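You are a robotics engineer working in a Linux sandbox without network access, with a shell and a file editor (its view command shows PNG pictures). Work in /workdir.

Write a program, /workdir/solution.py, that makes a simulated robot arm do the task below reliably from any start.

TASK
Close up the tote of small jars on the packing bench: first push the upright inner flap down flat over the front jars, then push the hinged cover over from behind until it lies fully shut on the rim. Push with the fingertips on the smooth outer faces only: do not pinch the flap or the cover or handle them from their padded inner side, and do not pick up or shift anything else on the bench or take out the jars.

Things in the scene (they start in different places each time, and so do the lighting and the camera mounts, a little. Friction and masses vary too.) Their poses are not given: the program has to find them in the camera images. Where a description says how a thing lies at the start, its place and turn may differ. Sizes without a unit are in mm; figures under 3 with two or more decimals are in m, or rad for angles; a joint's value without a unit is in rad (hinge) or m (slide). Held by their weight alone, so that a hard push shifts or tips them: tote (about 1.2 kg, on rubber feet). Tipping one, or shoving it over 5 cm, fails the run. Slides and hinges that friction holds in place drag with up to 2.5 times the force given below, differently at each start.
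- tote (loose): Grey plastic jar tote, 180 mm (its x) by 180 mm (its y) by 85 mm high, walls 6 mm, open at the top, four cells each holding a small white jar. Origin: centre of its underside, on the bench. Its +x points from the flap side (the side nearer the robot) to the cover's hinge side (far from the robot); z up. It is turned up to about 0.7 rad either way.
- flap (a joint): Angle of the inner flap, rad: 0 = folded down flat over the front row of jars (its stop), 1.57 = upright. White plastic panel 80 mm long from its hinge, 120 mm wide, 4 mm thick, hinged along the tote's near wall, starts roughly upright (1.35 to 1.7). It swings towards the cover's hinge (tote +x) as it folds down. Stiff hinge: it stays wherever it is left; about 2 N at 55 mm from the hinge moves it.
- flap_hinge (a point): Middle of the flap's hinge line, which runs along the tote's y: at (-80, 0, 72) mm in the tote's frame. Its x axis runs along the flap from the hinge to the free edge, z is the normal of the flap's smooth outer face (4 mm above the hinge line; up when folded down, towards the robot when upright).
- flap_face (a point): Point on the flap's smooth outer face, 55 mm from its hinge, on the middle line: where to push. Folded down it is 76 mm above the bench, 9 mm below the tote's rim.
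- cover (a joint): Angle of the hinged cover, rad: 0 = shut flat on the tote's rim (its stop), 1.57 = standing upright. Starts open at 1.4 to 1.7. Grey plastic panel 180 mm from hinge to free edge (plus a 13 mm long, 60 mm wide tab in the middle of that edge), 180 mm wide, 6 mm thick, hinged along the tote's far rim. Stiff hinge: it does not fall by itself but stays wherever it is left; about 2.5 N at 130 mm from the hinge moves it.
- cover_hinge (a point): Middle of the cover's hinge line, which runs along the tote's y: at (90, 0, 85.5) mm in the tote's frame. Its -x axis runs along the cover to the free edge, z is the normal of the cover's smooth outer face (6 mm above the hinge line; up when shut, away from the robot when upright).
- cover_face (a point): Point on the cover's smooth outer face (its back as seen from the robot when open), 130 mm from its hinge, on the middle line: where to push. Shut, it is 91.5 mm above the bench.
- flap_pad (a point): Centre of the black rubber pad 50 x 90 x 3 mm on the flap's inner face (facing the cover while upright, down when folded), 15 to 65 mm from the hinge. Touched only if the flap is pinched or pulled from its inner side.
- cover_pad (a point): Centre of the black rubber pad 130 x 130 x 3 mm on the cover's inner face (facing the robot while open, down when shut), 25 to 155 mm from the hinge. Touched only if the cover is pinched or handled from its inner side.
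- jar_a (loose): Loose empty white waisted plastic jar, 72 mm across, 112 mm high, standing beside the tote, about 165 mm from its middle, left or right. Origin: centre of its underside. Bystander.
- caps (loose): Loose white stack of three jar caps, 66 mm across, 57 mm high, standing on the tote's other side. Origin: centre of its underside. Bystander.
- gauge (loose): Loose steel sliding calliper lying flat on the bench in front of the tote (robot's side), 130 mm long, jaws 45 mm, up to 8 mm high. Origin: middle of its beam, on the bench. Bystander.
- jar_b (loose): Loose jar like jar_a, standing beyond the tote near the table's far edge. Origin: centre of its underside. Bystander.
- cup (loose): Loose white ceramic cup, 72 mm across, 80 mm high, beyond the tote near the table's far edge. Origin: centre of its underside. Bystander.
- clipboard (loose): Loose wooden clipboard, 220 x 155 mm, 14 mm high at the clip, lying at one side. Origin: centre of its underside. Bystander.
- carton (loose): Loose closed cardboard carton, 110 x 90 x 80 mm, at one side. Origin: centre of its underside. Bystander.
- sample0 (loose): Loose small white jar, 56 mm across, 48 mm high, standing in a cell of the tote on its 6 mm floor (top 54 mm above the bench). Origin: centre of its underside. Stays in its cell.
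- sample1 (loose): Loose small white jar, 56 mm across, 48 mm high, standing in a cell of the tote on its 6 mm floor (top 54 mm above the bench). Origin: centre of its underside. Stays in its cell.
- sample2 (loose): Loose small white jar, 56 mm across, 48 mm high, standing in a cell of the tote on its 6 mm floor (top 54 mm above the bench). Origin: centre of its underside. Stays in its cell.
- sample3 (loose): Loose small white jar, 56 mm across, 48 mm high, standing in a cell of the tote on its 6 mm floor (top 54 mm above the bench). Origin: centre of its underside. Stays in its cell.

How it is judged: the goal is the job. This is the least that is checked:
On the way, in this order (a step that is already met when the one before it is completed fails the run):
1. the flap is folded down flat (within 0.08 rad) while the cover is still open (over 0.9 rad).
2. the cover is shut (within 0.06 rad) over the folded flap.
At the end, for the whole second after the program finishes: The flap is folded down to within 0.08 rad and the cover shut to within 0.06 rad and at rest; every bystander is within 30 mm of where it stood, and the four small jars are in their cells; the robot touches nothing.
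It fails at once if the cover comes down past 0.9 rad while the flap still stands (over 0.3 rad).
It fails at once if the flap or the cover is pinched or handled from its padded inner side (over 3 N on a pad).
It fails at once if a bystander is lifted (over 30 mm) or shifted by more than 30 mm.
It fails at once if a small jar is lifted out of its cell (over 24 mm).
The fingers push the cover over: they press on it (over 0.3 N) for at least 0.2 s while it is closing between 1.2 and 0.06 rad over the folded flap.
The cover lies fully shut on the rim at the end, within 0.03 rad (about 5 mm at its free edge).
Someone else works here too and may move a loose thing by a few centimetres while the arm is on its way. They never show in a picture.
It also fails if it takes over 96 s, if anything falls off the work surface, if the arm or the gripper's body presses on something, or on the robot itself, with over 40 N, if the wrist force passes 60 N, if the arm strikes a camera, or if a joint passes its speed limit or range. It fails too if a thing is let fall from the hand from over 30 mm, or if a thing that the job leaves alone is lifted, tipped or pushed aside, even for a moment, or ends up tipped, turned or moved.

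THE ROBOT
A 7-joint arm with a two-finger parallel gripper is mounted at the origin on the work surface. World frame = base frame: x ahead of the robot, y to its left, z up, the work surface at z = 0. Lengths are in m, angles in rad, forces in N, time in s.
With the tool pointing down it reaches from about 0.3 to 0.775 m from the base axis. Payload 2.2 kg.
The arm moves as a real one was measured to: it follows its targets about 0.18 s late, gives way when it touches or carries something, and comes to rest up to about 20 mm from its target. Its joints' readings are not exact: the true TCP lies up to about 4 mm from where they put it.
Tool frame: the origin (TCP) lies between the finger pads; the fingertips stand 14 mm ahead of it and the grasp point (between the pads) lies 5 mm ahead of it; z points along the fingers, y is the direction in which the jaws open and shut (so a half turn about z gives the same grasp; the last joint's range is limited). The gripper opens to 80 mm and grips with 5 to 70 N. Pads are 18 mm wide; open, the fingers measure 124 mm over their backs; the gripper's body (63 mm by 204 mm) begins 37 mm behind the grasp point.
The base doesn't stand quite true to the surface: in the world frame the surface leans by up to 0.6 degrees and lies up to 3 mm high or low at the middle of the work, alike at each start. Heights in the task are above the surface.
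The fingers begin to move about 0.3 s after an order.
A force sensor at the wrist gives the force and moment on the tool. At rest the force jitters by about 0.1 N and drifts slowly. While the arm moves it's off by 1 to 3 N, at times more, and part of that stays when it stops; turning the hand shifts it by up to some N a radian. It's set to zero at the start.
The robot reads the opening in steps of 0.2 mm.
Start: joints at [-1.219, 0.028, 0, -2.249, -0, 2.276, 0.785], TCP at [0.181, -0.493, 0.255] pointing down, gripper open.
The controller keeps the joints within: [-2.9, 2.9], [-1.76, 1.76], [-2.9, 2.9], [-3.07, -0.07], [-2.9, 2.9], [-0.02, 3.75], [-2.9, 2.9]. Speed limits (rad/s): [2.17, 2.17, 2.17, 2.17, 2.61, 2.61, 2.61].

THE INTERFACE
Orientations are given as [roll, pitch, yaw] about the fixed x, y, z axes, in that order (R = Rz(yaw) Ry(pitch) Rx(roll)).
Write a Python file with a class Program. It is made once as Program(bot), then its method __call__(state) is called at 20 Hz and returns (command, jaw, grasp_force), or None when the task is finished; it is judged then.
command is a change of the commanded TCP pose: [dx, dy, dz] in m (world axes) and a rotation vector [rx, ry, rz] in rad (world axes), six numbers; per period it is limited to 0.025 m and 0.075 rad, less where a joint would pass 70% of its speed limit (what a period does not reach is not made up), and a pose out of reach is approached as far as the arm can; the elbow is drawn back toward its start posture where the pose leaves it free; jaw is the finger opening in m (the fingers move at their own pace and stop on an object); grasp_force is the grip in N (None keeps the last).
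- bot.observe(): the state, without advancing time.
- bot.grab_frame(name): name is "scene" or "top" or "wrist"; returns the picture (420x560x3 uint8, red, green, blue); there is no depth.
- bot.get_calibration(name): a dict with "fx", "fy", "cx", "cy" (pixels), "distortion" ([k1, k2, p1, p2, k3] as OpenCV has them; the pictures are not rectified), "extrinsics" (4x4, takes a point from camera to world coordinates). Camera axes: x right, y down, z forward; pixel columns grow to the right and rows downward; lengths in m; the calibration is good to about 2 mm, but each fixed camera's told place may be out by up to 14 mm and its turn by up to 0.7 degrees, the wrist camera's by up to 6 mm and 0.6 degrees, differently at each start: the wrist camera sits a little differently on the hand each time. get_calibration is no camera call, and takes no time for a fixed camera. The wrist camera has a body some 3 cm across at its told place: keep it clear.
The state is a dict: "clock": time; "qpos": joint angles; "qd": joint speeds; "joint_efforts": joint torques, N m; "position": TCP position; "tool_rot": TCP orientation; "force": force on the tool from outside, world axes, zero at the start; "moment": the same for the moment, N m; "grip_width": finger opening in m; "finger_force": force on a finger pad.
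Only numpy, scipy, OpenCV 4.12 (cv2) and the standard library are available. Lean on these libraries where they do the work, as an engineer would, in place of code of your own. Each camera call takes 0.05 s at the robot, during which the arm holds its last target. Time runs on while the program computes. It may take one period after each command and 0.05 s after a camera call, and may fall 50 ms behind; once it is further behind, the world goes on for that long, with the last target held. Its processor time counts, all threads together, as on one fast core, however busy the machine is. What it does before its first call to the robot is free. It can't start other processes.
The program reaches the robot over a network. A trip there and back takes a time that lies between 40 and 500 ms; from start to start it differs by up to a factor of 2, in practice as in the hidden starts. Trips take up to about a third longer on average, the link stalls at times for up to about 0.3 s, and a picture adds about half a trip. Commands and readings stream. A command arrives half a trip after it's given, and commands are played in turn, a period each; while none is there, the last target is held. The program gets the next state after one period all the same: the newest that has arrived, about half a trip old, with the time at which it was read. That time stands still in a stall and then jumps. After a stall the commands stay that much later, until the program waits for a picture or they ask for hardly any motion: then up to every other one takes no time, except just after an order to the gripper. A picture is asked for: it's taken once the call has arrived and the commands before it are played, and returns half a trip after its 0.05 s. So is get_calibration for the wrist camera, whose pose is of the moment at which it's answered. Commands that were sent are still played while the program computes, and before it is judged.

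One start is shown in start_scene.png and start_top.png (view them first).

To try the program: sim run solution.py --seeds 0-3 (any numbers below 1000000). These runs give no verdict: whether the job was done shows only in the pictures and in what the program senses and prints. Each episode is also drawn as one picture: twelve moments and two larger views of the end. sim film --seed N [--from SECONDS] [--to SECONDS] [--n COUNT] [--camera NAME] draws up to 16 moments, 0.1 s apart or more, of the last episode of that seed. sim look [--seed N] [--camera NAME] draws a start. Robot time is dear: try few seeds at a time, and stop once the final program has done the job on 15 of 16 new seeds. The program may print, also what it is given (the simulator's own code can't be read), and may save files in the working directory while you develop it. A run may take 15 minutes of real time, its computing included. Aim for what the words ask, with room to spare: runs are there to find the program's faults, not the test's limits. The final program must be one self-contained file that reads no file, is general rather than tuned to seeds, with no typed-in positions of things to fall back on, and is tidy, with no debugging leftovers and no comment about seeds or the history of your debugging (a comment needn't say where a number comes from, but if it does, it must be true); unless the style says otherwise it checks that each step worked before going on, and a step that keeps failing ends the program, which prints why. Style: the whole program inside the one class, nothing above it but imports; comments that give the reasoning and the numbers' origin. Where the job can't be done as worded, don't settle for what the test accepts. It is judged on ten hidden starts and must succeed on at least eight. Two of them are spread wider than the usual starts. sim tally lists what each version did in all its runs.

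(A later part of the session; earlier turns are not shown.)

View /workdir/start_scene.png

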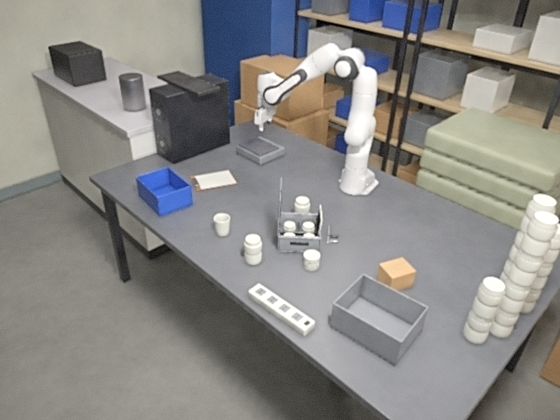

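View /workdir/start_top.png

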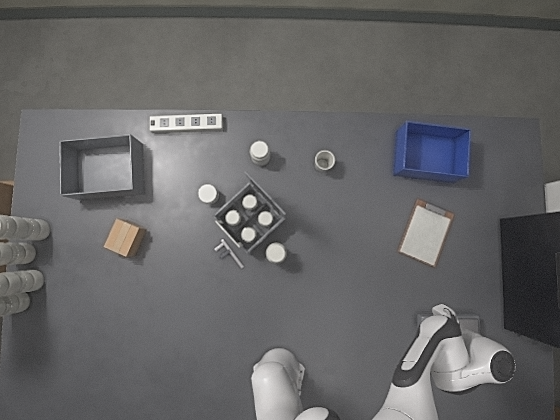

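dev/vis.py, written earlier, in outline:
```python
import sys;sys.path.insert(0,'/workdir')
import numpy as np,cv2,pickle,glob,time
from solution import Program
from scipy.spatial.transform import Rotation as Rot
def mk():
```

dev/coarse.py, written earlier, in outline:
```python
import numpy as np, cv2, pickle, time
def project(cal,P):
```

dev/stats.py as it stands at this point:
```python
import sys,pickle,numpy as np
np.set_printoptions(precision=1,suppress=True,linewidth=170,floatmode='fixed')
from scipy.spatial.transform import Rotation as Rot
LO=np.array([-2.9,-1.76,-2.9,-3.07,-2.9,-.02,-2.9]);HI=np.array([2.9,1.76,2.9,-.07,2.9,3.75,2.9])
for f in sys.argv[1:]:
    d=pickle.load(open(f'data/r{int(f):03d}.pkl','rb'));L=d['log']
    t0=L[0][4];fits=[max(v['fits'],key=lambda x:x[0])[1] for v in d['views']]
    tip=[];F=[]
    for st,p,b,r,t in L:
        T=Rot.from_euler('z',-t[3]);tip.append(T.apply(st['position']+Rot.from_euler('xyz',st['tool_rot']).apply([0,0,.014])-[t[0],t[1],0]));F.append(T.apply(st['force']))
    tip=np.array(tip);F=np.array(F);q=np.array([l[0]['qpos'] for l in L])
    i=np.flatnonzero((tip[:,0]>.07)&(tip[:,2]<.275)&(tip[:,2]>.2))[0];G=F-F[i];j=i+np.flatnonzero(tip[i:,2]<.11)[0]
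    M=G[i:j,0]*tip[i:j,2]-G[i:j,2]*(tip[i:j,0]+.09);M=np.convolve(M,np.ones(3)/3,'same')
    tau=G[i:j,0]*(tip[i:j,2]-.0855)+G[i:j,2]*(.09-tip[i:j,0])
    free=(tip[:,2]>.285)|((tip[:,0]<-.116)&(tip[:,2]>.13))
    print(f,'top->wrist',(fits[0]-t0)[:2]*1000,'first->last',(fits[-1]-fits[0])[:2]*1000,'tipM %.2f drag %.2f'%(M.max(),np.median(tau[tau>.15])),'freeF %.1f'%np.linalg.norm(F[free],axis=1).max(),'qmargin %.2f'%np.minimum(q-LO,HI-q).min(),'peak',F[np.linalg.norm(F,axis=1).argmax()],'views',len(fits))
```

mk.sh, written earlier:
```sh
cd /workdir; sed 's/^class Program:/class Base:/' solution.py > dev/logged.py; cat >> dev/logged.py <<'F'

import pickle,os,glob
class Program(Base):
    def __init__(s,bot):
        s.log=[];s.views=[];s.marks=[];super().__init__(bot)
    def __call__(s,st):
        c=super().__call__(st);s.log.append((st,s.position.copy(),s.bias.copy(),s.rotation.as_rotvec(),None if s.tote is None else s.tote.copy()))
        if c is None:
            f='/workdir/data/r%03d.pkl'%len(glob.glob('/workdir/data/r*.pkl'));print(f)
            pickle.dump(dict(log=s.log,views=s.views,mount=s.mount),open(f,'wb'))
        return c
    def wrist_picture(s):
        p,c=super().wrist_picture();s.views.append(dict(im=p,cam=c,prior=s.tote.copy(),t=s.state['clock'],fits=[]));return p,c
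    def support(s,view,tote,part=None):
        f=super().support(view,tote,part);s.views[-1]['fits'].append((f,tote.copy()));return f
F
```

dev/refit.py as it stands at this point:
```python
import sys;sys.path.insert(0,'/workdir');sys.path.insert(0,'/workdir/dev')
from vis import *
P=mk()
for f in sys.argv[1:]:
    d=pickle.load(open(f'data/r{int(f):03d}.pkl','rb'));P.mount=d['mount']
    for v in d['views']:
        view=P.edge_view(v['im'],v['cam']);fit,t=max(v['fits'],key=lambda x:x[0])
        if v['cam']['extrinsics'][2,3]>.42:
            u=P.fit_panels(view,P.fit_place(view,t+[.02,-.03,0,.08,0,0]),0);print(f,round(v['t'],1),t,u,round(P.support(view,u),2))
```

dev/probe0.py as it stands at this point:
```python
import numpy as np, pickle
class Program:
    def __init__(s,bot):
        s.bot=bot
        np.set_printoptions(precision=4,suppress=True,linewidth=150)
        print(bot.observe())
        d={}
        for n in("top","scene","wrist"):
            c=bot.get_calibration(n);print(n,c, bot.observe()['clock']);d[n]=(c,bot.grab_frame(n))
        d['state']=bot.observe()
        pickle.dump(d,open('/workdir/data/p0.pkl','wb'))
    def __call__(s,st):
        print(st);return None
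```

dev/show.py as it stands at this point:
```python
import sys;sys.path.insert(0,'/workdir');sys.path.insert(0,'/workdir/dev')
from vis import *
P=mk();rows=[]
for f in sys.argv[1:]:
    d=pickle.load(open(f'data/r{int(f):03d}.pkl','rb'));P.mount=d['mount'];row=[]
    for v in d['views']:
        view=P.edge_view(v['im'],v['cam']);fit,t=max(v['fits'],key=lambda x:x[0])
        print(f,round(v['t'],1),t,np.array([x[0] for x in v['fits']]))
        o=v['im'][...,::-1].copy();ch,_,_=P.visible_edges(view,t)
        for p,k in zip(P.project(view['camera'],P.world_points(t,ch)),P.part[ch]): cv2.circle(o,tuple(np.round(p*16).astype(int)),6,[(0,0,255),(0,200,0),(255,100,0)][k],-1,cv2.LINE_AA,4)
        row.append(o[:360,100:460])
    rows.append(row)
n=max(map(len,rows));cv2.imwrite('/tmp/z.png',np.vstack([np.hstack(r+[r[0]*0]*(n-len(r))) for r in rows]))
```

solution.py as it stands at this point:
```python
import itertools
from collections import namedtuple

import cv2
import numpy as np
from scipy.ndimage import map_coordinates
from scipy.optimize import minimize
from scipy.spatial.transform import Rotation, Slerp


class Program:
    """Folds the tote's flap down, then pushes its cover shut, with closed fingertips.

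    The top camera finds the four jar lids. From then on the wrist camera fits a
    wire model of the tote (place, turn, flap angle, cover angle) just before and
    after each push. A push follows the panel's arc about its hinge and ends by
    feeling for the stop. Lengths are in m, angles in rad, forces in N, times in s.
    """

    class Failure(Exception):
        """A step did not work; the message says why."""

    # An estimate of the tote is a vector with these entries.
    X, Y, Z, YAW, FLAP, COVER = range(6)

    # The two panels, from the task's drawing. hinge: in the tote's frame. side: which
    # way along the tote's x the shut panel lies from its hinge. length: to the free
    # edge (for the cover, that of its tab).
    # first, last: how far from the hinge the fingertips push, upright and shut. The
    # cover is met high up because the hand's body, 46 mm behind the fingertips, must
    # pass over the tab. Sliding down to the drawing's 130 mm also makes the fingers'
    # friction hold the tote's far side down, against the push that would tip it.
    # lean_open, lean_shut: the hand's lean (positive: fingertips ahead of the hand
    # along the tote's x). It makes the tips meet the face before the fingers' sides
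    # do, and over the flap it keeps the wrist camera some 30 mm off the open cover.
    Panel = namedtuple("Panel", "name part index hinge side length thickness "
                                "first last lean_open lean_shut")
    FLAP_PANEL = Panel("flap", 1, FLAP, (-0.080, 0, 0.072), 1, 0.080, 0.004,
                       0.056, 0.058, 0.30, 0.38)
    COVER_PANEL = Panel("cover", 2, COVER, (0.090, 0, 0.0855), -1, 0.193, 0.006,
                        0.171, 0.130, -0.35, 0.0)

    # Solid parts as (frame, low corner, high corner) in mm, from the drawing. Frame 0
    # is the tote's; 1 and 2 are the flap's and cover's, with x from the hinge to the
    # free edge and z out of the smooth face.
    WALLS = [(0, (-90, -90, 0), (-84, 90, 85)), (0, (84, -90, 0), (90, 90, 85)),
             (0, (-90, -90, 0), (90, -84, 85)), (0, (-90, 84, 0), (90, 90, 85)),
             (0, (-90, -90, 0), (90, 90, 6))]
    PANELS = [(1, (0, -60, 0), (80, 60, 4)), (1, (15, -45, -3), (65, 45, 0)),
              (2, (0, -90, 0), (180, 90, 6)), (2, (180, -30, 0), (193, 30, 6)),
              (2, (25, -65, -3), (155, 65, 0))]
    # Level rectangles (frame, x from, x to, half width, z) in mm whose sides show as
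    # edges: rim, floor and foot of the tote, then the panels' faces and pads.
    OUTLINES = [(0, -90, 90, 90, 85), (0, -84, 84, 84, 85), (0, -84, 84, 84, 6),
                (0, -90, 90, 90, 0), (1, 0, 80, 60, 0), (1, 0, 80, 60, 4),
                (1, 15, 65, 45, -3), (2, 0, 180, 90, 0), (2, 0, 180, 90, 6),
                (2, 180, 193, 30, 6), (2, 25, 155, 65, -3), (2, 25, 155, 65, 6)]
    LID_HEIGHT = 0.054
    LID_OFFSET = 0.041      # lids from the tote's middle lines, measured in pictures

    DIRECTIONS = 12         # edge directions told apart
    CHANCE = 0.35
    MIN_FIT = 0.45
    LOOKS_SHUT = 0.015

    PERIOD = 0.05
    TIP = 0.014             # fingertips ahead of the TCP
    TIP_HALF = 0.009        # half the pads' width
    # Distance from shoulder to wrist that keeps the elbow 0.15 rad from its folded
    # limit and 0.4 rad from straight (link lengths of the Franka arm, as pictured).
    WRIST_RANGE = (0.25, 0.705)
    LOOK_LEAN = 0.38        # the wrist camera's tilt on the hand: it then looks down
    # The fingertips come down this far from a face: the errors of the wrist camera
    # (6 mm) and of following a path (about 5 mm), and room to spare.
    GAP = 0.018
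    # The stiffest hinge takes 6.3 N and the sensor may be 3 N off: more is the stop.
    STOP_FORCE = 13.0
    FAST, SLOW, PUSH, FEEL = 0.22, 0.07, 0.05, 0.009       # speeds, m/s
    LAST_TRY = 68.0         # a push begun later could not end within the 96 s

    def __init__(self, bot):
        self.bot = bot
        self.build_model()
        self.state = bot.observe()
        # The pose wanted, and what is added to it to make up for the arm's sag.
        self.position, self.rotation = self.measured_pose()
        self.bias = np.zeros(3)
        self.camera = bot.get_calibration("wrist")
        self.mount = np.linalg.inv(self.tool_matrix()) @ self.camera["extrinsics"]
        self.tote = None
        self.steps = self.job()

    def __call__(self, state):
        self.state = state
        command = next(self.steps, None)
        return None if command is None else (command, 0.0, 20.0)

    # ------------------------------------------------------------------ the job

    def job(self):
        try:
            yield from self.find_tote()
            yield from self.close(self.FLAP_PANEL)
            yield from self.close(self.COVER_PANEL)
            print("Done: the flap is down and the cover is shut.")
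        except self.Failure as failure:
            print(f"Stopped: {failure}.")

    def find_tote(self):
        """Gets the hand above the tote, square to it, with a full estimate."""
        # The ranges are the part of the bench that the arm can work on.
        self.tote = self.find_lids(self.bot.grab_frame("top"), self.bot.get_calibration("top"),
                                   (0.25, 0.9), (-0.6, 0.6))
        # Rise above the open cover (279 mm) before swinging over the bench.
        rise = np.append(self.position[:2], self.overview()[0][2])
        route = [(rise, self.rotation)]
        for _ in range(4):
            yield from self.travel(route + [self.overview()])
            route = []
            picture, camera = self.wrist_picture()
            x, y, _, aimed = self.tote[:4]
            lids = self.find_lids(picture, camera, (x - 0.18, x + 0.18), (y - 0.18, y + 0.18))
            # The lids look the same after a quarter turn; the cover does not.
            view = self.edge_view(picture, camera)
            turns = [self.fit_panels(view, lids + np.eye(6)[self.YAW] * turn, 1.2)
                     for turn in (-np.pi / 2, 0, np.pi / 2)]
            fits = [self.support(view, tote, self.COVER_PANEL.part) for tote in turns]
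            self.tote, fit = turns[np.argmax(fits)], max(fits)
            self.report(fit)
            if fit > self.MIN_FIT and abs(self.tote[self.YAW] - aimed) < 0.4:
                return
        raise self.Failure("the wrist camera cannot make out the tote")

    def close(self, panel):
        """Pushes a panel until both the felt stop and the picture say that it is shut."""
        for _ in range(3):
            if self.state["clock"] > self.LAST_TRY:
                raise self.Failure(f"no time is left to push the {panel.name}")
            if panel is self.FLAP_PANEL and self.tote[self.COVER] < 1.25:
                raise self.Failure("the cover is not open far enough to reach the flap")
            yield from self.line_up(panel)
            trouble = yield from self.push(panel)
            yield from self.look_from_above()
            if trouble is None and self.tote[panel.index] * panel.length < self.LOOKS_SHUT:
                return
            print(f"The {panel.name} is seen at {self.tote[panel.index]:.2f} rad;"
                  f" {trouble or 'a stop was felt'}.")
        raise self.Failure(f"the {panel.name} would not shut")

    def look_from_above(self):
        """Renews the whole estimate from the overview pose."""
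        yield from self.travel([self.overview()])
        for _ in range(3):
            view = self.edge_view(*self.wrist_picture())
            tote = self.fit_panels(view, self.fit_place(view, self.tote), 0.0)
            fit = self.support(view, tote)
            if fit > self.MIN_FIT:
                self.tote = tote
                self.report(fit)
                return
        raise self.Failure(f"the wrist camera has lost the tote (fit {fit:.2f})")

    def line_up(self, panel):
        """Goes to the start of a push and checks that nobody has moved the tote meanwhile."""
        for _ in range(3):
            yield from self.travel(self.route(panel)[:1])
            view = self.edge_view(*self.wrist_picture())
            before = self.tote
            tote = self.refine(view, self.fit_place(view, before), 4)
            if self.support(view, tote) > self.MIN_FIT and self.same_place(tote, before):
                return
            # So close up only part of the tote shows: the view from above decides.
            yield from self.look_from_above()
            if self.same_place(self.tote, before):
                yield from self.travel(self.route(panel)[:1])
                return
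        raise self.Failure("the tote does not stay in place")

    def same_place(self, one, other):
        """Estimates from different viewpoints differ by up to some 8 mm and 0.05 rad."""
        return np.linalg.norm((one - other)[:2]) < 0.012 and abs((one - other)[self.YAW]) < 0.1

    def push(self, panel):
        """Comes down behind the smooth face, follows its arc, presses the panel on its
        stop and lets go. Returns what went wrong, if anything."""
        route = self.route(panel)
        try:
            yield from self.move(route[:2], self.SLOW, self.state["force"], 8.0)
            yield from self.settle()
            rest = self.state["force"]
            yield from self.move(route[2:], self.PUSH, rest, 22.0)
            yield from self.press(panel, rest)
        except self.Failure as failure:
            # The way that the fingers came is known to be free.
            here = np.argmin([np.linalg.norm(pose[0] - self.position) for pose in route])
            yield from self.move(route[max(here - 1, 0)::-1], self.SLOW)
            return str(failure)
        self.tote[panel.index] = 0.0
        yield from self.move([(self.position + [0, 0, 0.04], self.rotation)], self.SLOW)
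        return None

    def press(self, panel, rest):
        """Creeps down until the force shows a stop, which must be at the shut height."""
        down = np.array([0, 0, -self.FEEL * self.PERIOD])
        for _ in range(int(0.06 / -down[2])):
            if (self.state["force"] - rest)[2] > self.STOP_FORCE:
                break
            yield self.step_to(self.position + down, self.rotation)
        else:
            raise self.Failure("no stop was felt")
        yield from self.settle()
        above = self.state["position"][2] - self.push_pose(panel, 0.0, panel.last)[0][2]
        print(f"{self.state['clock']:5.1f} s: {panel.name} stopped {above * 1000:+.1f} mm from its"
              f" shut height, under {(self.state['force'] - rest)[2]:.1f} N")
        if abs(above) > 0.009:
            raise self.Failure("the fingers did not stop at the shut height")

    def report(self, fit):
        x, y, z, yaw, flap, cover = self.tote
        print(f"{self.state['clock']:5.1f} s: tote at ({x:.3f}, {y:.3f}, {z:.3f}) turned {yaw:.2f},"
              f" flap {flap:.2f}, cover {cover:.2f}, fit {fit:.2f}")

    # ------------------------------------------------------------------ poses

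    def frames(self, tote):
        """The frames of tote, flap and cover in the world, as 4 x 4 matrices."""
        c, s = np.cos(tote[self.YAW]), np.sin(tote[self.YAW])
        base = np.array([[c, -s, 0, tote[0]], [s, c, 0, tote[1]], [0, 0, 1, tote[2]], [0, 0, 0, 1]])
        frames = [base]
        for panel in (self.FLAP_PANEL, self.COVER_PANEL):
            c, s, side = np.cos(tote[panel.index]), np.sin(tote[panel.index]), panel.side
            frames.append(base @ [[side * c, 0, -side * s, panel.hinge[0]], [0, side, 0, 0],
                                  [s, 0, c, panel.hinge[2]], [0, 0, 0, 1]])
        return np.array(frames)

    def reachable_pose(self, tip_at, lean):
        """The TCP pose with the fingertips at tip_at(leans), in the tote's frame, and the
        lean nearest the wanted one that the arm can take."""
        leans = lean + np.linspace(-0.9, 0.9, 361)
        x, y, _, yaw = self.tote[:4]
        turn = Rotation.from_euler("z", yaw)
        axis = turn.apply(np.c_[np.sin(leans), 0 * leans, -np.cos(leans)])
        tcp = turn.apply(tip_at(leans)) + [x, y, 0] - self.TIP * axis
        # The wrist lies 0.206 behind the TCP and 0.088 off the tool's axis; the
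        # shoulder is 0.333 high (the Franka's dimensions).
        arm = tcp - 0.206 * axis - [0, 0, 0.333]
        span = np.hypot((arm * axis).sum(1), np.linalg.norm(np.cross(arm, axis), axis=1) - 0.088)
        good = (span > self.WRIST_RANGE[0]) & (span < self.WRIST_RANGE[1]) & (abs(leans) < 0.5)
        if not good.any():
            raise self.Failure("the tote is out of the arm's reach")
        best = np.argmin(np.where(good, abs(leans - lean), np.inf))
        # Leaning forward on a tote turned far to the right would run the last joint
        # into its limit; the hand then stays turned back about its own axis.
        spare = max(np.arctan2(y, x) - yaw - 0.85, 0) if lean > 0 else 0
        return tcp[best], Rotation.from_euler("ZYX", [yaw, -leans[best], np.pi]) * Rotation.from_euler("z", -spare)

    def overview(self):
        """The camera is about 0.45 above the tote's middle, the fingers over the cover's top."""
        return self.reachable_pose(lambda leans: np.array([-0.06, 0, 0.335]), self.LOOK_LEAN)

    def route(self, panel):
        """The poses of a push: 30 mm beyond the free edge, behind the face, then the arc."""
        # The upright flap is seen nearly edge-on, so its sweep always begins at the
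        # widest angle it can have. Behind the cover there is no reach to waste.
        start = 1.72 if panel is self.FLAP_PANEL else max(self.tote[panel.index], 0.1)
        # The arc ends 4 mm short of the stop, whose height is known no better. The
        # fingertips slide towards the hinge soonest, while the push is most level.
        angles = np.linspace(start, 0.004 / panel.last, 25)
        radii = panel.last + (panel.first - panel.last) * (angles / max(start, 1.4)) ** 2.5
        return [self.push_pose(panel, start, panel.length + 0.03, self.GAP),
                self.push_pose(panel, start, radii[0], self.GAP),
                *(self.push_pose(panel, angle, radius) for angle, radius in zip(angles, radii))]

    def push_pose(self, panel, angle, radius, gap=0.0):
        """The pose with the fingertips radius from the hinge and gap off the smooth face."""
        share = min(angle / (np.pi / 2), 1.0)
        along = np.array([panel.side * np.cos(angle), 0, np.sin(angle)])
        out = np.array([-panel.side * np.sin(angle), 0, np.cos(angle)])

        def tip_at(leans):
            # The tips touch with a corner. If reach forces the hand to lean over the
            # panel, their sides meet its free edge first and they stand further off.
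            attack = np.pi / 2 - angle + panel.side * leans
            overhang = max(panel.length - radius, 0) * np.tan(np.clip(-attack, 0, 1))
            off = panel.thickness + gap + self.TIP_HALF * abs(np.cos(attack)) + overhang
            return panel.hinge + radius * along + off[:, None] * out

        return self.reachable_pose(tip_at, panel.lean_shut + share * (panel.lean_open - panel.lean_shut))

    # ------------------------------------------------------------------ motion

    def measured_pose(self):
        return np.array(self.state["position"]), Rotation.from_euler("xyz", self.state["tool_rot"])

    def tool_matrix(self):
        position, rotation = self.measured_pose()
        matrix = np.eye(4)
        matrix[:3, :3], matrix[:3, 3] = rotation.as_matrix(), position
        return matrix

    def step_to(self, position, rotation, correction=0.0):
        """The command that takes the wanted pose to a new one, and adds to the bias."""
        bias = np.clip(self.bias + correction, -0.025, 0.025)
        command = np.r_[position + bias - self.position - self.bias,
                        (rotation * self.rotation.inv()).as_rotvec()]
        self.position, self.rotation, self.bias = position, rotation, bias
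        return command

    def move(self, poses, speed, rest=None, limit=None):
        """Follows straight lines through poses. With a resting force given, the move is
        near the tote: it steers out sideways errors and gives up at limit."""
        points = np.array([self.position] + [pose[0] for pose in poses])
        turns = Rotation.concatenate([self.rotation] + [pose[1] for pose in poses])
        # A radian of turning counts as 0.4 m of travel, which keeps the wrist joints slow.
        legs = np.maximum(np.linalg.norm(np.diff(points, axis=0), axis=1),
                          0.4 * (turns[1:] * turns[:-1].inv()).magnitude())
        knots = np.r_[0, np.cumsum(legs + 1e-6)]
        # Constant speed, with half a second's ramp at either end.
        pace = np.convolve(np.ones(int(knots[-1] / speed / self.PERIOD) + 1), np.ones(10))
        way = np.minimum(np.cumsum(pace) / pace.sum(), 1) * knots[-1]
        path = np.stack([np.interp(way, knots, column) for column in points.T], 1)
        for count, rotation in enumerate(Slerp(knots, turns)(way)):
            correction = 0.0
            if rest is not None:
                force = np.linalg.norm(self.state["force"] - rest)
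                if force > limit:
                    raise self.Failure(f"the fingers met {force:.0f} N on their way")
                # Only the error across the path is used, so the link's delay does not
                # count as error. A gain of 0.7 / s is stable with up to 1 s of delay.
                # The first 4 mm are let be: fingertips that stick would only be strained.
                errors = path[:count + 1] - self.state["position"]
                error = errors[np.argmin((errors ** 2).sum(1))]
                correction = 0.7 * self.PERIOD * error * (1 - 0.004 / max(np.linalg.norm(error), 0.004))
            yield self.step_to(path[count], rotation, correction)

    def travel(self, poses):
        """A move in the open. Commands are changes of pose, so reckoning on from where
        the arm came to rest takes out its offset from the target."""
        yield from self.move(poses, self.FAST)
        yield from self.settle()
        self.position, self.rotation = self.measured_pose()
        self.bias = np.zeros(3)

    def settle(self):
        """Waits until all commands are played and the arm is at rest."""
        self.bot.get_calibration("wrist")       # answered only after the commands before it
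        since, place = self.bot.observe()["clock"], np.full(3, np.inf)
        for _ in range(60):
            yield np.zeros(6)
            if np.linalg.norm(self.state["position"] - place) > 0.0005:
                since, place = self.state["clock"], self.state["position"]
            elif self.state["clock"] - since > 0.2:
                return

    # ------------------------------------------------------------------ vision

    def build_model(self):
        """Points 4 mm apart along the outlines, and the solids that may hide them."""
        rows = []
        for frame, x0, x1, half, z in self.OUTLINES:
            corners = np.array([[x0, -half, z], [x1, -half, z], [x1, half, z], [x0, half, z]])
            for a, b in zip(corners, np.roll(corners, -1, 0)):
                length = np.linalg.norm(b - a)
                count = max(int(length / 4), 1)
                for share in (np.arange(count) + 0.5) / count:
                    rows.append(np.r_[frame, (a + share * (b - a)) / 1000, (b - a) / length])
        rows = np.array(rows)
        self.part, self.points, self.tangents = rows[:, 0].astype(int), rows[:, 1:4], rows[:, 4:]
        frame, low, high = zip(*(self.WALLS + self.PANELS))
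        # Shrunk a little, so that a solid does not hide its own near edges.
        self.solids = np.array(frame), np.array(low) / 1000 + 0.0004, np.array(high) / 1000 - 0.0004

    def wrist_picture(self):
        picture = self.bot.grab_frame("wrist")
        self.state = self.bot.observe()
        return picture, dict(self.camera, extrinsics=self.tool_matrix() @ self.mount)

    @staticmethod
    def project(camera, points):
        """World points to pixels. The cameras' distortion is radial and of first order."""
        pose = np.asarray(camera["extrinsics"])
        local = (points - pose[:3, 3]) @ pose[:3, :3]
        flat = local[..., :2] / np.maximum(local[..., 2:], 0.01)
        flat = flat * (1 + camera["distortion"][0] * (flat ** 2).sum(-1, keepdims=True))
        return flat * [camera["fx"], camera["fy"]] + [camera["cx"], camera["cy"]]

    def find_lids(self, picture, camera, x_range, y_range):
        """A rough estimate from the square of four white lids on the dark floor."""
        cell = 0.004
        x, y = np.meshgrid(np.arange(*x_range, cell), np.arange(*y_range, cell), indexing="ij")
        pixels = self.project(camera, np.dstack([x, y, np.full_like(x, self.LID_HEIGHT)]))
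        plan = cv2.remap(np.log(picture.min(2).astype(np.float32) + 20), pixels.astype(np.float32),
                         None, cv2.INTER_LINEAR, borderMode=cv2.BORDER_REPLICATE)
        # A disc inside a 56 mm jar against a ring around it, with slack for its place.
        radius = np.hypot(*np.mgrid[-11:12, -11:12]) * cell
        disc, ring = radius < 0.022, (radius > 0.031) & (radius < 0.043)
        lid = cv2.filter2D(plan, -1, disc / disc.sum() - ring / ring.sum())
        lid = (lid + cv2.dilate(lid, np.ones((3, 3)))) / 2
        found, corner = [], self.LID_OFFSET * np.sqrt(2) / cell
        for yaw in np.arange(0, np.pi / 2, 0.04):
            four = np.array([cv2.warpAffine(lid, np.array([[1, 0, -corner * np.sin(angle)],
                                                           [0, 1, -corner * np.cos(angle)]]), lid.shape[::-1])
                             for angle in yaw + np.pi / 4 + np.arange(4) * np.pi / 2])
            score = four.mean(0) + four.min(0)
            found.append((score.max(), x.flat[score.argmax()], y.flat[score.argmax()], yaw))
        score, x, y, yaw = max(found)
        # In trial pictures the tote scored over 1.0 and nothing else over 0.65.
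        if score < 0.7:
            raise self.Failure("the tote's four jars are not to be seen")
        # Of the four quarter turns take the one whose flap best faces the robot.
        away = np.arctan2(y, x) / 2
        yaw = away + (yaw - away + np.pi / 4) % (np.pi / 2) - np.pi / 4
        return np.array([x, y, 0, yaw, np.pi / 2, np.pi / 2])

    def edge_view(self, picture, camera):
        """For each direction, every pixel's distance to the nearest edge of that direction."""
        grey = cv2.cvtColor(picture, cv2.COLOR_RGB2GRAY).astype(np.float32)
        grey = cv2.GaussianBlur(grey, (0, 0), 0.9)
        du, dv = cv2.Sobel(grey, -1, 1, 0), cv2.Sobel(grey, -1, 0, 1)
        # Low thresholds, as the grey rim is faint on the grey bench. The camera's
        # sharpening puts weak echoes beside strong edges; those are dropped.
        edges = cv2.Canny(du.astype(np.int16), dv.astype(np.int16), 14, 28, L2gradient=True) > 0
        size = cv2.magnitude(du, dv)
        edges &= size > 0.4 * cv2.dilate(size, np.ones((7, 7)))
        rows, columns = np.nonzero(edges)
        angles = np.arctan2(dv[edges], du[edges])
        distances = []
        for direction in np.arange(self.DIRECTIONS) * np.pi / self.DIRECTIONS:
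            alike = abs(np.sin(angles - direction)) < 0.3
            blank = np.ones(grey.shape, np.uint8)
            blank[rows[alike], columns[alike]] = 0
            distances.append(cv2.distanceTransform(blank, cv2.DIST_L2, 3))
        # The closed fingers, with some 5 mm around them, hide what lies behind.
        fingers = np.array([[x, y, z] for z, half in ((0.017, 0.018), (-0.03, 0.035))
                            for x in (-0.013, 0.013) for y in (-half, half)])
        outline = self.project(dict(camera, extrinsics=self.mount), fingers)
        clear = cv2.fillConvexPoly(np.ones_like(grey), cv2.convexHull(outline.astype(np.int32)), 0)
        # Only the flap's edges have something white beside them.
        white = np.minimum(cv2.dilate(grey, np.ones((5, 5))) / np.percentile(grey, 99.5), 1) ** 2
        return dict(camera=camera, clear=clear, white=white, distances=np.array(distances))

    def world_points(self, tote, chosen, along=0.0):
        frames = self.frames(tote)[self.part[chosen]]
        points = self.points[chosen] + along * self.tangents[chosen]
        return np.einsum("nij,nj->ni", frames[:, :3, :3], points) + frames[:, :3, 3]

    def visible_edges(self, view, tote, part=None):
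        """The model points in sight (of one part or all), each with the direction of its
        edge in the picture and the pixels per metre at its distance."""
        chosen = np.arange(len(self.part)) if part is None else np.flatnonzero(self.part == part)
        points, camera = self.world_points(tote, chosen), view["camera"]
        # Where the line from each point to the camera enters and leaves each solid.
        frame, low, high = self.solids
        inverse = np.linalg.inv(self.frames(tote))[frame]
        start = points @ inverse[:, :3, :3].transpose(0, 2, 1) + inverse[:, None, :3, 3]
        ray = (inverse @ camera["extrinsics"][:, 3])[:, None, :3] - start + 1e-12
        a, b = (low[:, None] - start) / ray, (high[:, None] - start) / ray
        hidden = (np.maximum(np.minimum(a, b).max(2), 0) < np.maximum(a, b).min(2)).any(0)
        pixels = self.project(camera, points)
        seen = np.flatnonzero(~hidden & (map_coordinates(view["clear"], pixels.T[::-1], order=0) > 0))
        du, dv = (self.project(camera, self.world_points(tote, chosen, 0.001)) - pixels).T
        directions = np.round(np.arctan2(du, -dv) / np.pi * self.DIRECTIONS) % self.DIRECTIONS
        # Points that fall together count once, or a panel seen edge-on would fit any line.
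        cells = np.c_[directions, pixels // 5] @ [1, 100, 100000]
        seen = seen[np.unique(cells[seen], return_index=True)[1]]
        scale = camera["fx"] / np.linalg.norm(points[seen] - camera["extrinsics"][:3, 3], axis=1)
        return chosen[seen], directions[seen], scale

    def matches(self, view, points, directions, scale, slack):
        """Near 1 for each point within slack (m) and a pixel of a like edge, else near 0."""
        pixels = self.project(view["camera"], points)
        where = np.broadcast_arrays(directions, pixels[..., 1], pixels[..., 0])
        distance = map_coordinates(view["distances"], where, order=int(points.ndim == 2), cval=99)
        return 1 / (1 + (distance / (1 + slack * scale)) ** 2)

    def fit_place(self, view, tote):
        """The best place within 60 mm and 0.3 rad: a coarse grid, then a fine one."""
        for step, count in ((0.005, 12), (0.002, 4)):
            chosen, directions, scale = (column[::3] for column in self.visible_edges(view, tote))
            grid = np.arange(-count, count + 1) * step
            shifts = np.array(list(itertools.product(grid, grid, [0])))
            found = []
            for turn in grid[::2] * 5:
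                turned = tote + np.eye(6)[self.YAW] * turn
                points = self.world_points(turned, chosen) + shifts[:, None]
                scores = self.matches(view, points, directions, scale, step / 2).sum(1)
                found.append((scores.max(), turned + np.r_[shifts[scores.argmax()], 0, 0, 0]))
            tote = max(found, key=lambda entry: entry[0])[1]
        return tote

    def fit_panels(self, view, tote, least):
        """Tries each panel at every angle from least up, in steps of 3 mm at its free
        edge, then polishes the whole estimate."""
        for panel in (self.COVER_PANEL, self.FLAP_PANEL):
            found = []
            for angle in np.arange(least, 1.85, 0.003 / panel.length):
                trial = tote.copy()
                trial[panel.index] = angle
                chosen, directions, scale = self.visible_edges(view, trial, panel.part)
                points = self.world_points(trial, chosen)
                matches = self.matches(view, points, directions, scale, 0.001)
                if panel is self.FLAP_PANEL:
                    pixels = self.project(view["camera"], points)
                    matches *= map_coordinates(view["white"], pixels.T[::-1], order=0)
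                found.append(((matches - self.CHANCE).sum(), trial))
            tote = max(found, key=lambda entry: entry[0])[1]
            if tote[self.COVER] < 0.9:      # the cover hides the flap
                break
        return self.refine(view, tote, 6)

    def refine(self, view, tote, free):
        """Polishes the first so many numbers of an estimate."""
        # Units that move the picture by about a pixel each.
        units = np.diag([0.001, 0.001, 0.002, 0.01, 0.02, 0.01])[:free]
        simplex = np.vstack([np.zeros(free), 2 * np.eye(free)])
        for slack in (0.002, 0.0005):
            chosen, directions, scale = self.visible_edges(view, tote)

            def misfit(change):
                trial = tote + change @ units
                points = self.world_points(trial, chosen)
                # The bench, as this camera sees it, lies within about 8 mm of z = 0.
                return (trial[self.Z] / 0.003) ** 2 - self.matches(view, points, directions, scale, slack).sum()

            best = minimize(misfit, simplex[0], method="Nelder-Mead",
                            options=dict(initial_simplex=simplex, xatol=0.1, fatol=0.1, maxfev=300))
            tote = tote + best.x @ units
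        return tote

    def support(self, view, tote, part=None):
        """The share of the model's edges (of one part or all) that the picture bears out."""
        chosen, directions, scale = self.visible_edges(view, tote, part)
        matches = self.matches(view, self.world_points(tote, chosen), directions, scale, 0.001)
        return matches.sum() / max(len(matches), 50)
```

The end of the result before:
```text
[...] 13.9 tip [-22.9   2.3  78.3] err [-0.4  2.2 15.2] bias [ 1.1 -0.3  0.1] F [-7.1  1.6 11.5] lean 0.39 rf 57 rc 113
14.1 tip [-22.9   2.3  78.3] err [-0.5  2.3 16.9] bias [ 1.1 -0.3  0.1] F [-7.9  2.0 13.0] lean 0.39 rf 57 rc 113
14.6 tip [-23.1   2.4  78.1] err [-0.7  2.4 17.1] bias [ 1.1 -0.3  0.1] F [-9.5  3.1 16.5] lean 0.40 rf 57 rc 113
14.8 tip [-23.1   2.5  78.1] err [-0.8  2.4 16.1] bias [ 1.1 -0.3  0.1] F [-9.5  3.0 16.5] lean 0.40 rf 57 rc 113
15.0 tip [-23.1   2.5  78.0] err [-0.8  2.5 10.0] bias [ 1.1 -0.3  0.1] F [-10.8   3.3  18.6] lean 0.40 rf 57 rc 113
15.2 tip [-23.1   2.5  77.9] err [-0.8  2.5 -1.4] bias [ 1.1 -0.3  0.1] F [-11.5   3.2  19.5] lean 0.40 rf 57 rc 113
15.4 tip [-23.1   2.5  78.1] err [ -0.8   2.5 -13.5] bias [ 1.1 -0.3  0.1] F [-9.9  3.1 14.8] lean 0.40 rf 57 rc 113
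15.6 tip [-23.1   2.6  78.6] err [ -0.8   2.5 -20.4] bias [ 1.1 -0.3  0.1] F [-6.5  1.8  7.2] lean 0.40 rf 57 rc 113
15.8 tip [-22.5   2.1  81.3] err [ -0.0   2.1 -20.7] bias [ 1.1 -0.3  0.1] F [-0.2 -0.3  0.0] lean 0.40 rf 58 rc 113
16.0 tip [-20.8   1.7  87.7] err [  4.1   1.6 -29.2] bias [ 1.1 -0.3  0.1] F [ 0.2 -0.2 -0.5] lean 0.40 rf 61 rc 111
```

```bash
cd /workdir; python3 - <<'E'
s=open('solution.py').read()
i=s.index("    def press(self");j=s.index("        yield from self.settle()\n        above")
s=s[:i]+'''    def press(self, panel, rest):
        """Creeps down until the force climbs while the fingertips stand still. That is a
        stop, whatever the sensor's offset, and it must lie at the shut height."""
        down = np.array([0, 0, -self.FEEL * self.PERIOD])
        felt = []
        # The arm yields some 1.3 mm per N, so 60 mm is ample for the forces used.
        for _ in range(int(0.06 / -down[2])):
            height, force = self.state["position"][2], (self.state["force"] - rest)[2]
            felt.append((height, force))
            on_arrival = next(then for there, then in felt if there < height + 0.0015)
            if force - on_arrival > self.STOP_RISE or force > self.PUSH_LIMIT:
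                break
            yield self.step_to(self.position + down, self.rotation)
        else:
            raise self.Failure("no stop was felt")
'''+s[j:]
s=s.replace('''    # The stiffest hinge takes 6.3 N and the sensor may be 3 N off: more is the stop.
    STOP_FORCE = 13.0
''','''    STOP_RISE = 8.0         # more than the stiffest hinge takes (2.5 x 2.5 N)
    PUSH_LIMIT = 22.0       # that hinge with friction and sensor error, and half as much again
''').replace("self.PUSH, rest, 22.0","self.PUSH, rest, self.PUSH_LIMIT")
s=s.replace("[self.YAW]) < 0.1","[self.YAW]) < 0.15").replace("8 mm and 0.05 rad","8 mm and 0.08 rad")
open('solution.py','w').write(s)
E
cat > dev/moved.py <<'E'
import sys;sys.path.insert(0,'/workdir');sys.path.insert(0,'/workdir/dev')
from vis import *
P=mk();rng=np.random.default_rng(0)
for f in sys.argv[1:]:
    d=pickle.load(open(f'data/r{int(f):03d}.pkl','rb'));P.mount=d['mount']
    for v in d['views']:
        view=P.edge_view(v['im'],v['cam']);t=max(v['fits'],key=lambda x:x[0])[1];close=v['cam']['extrinsics'][2,3]<.42;out=[]
        for k in range(6):
            a=rng.uniform(0,7);r=rng.uniform(.02,.055);pr=t+[r*np.cos(a),r*np.sin(a),0,rng.uniform(-.2,.2),0,0]
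            u=P.fit_place(view,pr);u=P.refine(view,u,4) if close else P.fit_panels(view,u,0)
            out.append('%4.0f%s'%(np.linalg.norm((u-t)[:2])*1000,'!' if P.same_place(u,pr) and P.support(view,u)>P.MIN_FIT else ' '))
        print(f,'close' if close else 'above',*out,'wrong-place support %.2f'%P.support(view,P.refine(view,pr,4)))
E
OMP_NUM_THREADS=1 python3 dev/moved.py 2 3 4 5 &
mkdir -p /tmp/looks; for s in $(seq 100 219); do f=$(sim look --seed $s --camera top | awk '{print $2}'); mv $f /tmp/looks/$s.png; done; wait
python3 - <<'E'
import sys;sys.path.insert(0,'dev')
from coarse import *
cal=pickle.load(open('data/p0.pkl','rb'))['top'][0];R=[]
for s in range(100,220):
    im=cv2.imread(f'/tmp/looks/{s}.png');o=coarse(im,cal);u,v=project(cal,np.array([o[1],o[2],0.054])).astype(int)
    c=cv2.resize(im[v-60:v+60,u-60:u+60],(240,240),interpolation=cv2.INTER_CUBIC);cv2.putText(c,'%d %.2f/%.2f r%.2f'%(s,o[0],o[4],np.hypot(o[1],o[2])),(3,15),0,.5,(0,255,255));R.append((o,c))
A=np.array([r[0] for r in R]);r=np.hypot(A[:,1],A[:,2]);print(A.min(0),A.max(0),r.min(),r.max(),(A[:,0]/A[:,4]).min())
k=np.r_[np.argsort(A[:,0])[:8],np.argsort(-r)[:8],np.argsort(r)[:8]]
cv2.imwrite('/tmp/z.png',np.vstack([np.hstack([R[i][1] for i in k[j*8:j*8+8]]) for j in range(3)]))
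E
```

View /tmp/z.png

```text
2 above    0     0     0     0     0     0  wrong-place support 0.26
2 above    0     0     0     0     0     0  wrong-place support 0.73
2 close    0     0     0     3     0     0  wrong-place support 0.26
2 above    0     0     0     0     0     0  wrong-place support 0.48
2 close    0     0     0     0     0     0  wrong-place support 0.57
2 above    0     0     0     0     0     0  wrong-place support 0.60
3 above    0     0     0     0     0     0  wrong-place support 0.55
3 close    0     2     0     0     0     0  wrong-place support 0.29
3 above    0     0     0     0     0     0  wrong-place support 0.55
3 close    0     0     0     0     0     0  wrong-place support 0.26
3 above    0     0     0     0     0     0  wrong-place support 0.59
4 above    0     0     0     0     0     0  wrong-place support 0.44
4 close    0     0     0     0     0     0  wrong-place support 0.53
4 above    0     0     0     0     0     0  wrong-place support 0.84
4 close    0     0     0     0     0     0  wrong-place support 0.33
4 above    0     0     0     0     0     0  wrong-place support 0.57
5 above    0     0     0     0     0     0  wrong-place support 0.78
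5 close    0     0     0     0     0     0  wrong-place support 0.19
5 above    0     0     0     0     0     0  wrong-place support 0.80
5 close    0     0     0     0     0     0  wrong-place support 0.31
5 above    0     0     0     0     0     0  wrong-place support 0.40
[ 0.9608016   0.438      -0.346       0.          0.34041044] [2.49616933 0.65       0.338      1.55       0.68540144] 0.474004219390503 0.6806643813216616 2.307237399516072
```

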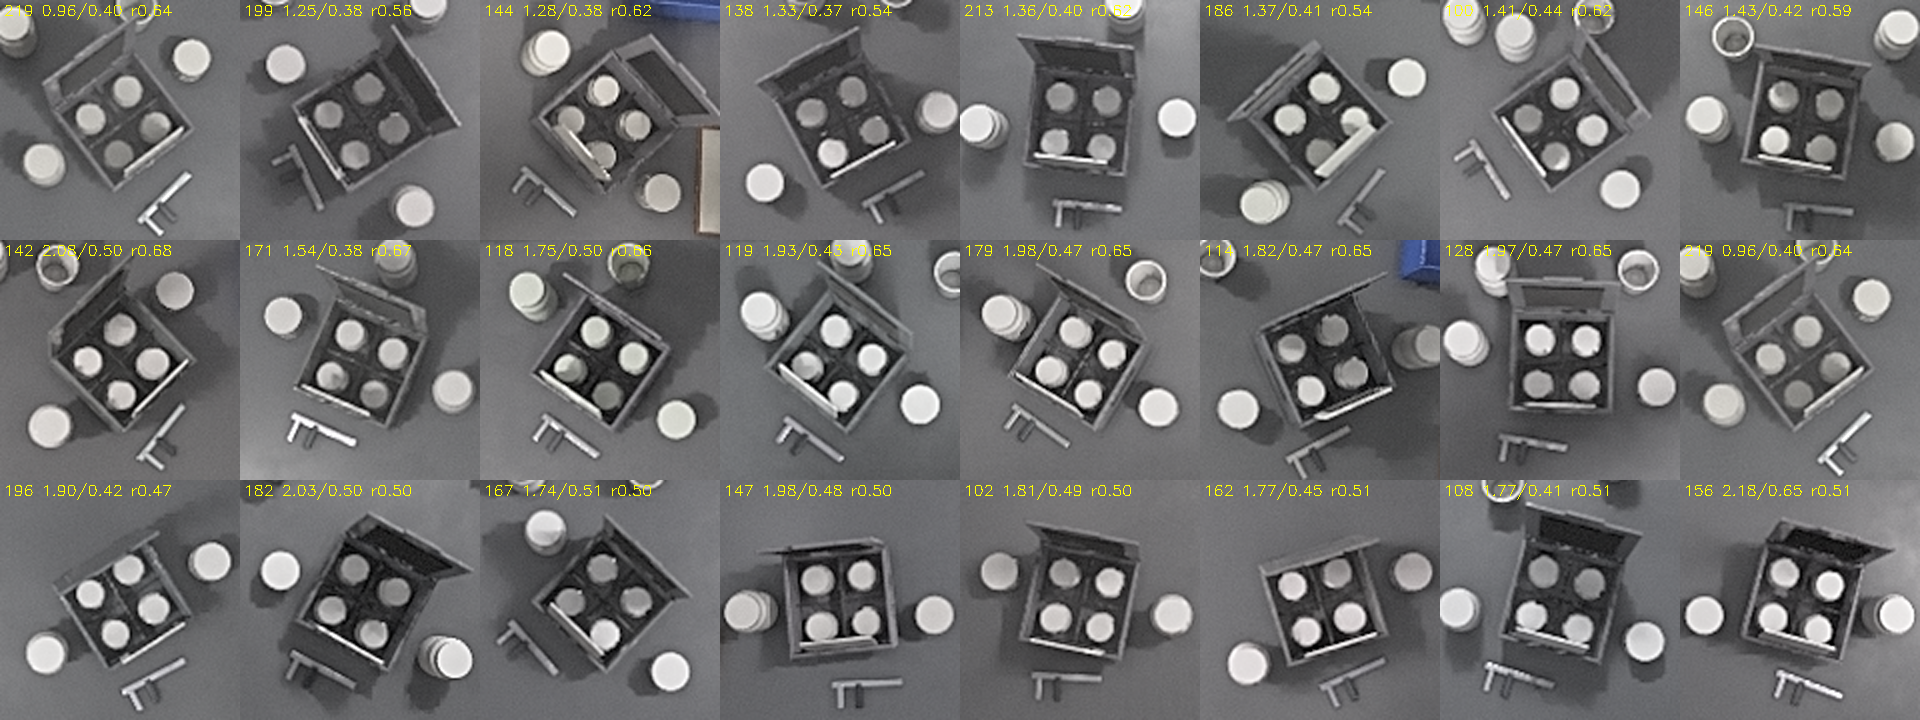

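```bash
cd /workdir; python3 - <<'E'
s=open('solution.py').read()
s=s.replace('''        # In trial pictures the tote scored over 1.0 and nothing else over 0.65.
        if score < 0.7:''','''        # In sample pictures the tote scored 0.95 or more, and over twice anything else.
        # Half that is let through, as the wrist camera's fit has the last word.
        if score < 0.47:''')
i=s.index("    DIRECTIONS = 12");j=s.index("    PERIOD = 0.05")
s=s[:i]+'''    DIRECTIONS = 12         # edge directions told apart
    # Share of the model's edges found in sample pictures: about 0.35 by chance, 0.65 or
    # more for a true fit.
    CHANCE, MIN_FIT = 0.35, 0.55
    # From above, a free edge's height shows only to about this; the felt stop is finer.
    LOOKS_SHUT = 0.015

'''+s[j:]
s=s.replace('''    # An estimate of the tote is a vector with these entries.
''','''    # An estimate of the tote is a vector with these entries. Z only takes up the
    # camera's error of depth: the arm reckons with the bench at z = 0, good to 3 mm.
''')
s=s.replace('''        x, y, z, yaw, flap, cover = self.tote
        print(f"{self.state['clock']:5.1f} s: tote at ({x:.3f}, {y:.3f}, {z:.3f}) turned''','''        x, y, _, yaw, flap, cover = self.tote
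        print(f"{self.state['clock']:5.1f} s: tote at ({x:.3f}, {y:.3f}) turned''')
s=s.replace('''        return tcp[best], Rotation.from_euler("ZYX", [yaw, -leans[best], np.pi]) * Rotation.from_euler("z", -spare)''','''        return tcp[best], turn * Rotation.from_euler("YXZ", [-leans[best], np.pi, -spare])''')
open('solution.py','w').write(s)
E
sh dev/mk.sh
cp dev/logged.py dev/inj_move.py; cat >> dev/inj_move.py <<'E'
    def close(s,panel):
        s.tote=s.tote+([.03,-.02,0,.1,0,0] if panel.name=='flap' else [-.025,.02,0,-.1,0,0]);print('estimate shifted');yield from super().close(panel)
E
cp dev/logged.py dev/inj_abort.py; cat >> dev/inj_abort.py <<'E'
    done=False
    def move(s,poses,speed,rest=None,limit=None):
        for i,c in enumerate(super().move(poses,speed,rest,limit)):
            if len(poses)>20 and rest is not None and s.tote[4]<.3 and i==55 and not s.done:
                s.done=True;raise s.Failure('injected')
            yield c
E
sim run dev/inj_move.py --seeds 196; sim run dev/inj_abort.py --seeds 142; sim run dev/logged.py --seeds 128; python3 dev/stats.py 6 7 8; python3 dev/show.py 6 7 8 >/dev/null
```

View /tmp/z.png

```text
seed 196: ran (53.31 s, 2.55 s of it while the program computed)
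  peaks (forces smoothed over 0.04 s; joint_speed as a share of its limit): {'wrist_N': 16.04, 'joint_speed': 0.34}
  printed:
      5.6 s: tote at (0.468, -0.116) turned 0.52, flap 1.54, cover 1.44, fit 0.74
    estimate shifted
     11.1 s: tote at (0.469, -0.116) turned 0.52, flap 1.53, cover 1.44, fit 0.74
     22.9 s: flap stopped -1.1 mm from its shut height, under 11.9 N
     27.0 s: tote at (0.468, -0.115) turned 0.52, flap -0.06, cover 1.44, fit 0.78
    estimate shifted
     33.8 s: tote at (0.468, -0.118) turned 0.52, flap -0.04, cover 1.43, fit 0.78
     48.0 s: cover stopped -0.0 mm from its shut height, under 15.5 N
     51.6 s: tote at (0.468, -0.118) turned 0.51, flap 0.02, cover -0.02, fit 0.85
    Done: the flap is down and the cover is shut.
    /workdir/data/r006.pkl
seed 196 drawn, picture: /workdir/pics/film_11_196.png
1 run
seed 142: ran (62.31 s, 2.31 s of it while the program computed)
  peaks (forces smoothed over 0.04 s; joint_speed as a share of its limit): {'wrist_N': 16.57, 'joint_speed': 0.56}
  printed:
      5.5 s: tote at (0.622, -0.190) turned 0.74, flap 1.45, cover 1.64, fit 0.78
     10.8 s: tote at (0.618, -0.198) turned 0.72, flap 1.39, cover 1.68, fit 0.86
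     22.9 s: flap stopped -0.3 mm from its shut height, under 14.7 N
     27.6 s: tote at (0.618, -0.199) turned 0.72, flap -0.00, cover 1.69, fit 0.83
     42.4 s: tote at (0.617, -0.201) turned 0.73, flap 0.05, cover 1.08, fit 0.79
    The cover is seen at 1.08 rad; injected.
     56.4 s: cover stopped +1.5 mm from its shut height, under 12.0 N
     60.6 s: tote at (0.618, -0.200) turned 0.73, flap 0.10, cover 0.01, fit 0.88
    Done: the flap is down and the cover is shut.
    /workdir/data/r007.pkl
seed 142 drawn, picture: /workdir/pics/film_12_142.png
1 run
seed 128: ran (43.43 s, 1.44 s of it while the program computed)
  peaks (forces smoothed over 0.04 s; joint_speed as a share of its limit): {'wrist_N': 18.44, 'joint_speed': 0.65}
  printed:
      6.0 s: tote at (0.618, 0.021) turned -0.07, flap 1.58, cover 1.61, fit 0.86
     17.6 s: flap stopped -0.9 mm from its shut height, under 13.8 N
     21.4 s: tote at (0.619, 0.021) turned -0.07, flap -0.08, cover 1.59, fit 0.79
     37.7 s: cover stopped +0.7 mm from its shut height, under 16.3 N
     41.7 s: tote at (0.618, 0.021) turned -0.07, flap 0.05, cover -0.02, fit 0.85
    Done: the flap is down and the cover is shut.
    /workdir/data/r008.pkl
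seed 128 drawn, picture: /workdir/pics/film_13_128.png
1 run
6 top->wrist [-2.3 -4.0] first->last [ 0.8 -1.5] tipM 0.35 drag 0.28 freeF 4.1 qmargin 0.27 peak [-3.5  6.7 14.6] views 9
7 top->wrist [  4.2 -18.4] first->last [-4.5 -9.9] tipM 0.66 drag 0.29 freeF 6.1 qmargin 0.70 peak [-6.7  5.8 14.2] views 8
8 top->wrist [ 4.4 -6.8] first->last [-0.2 -0.5] tipM 1.04 drag 0.68 freeF 2.9 qmargin 0.45 peak [-13.1  -1.7  13.4] views 5
```

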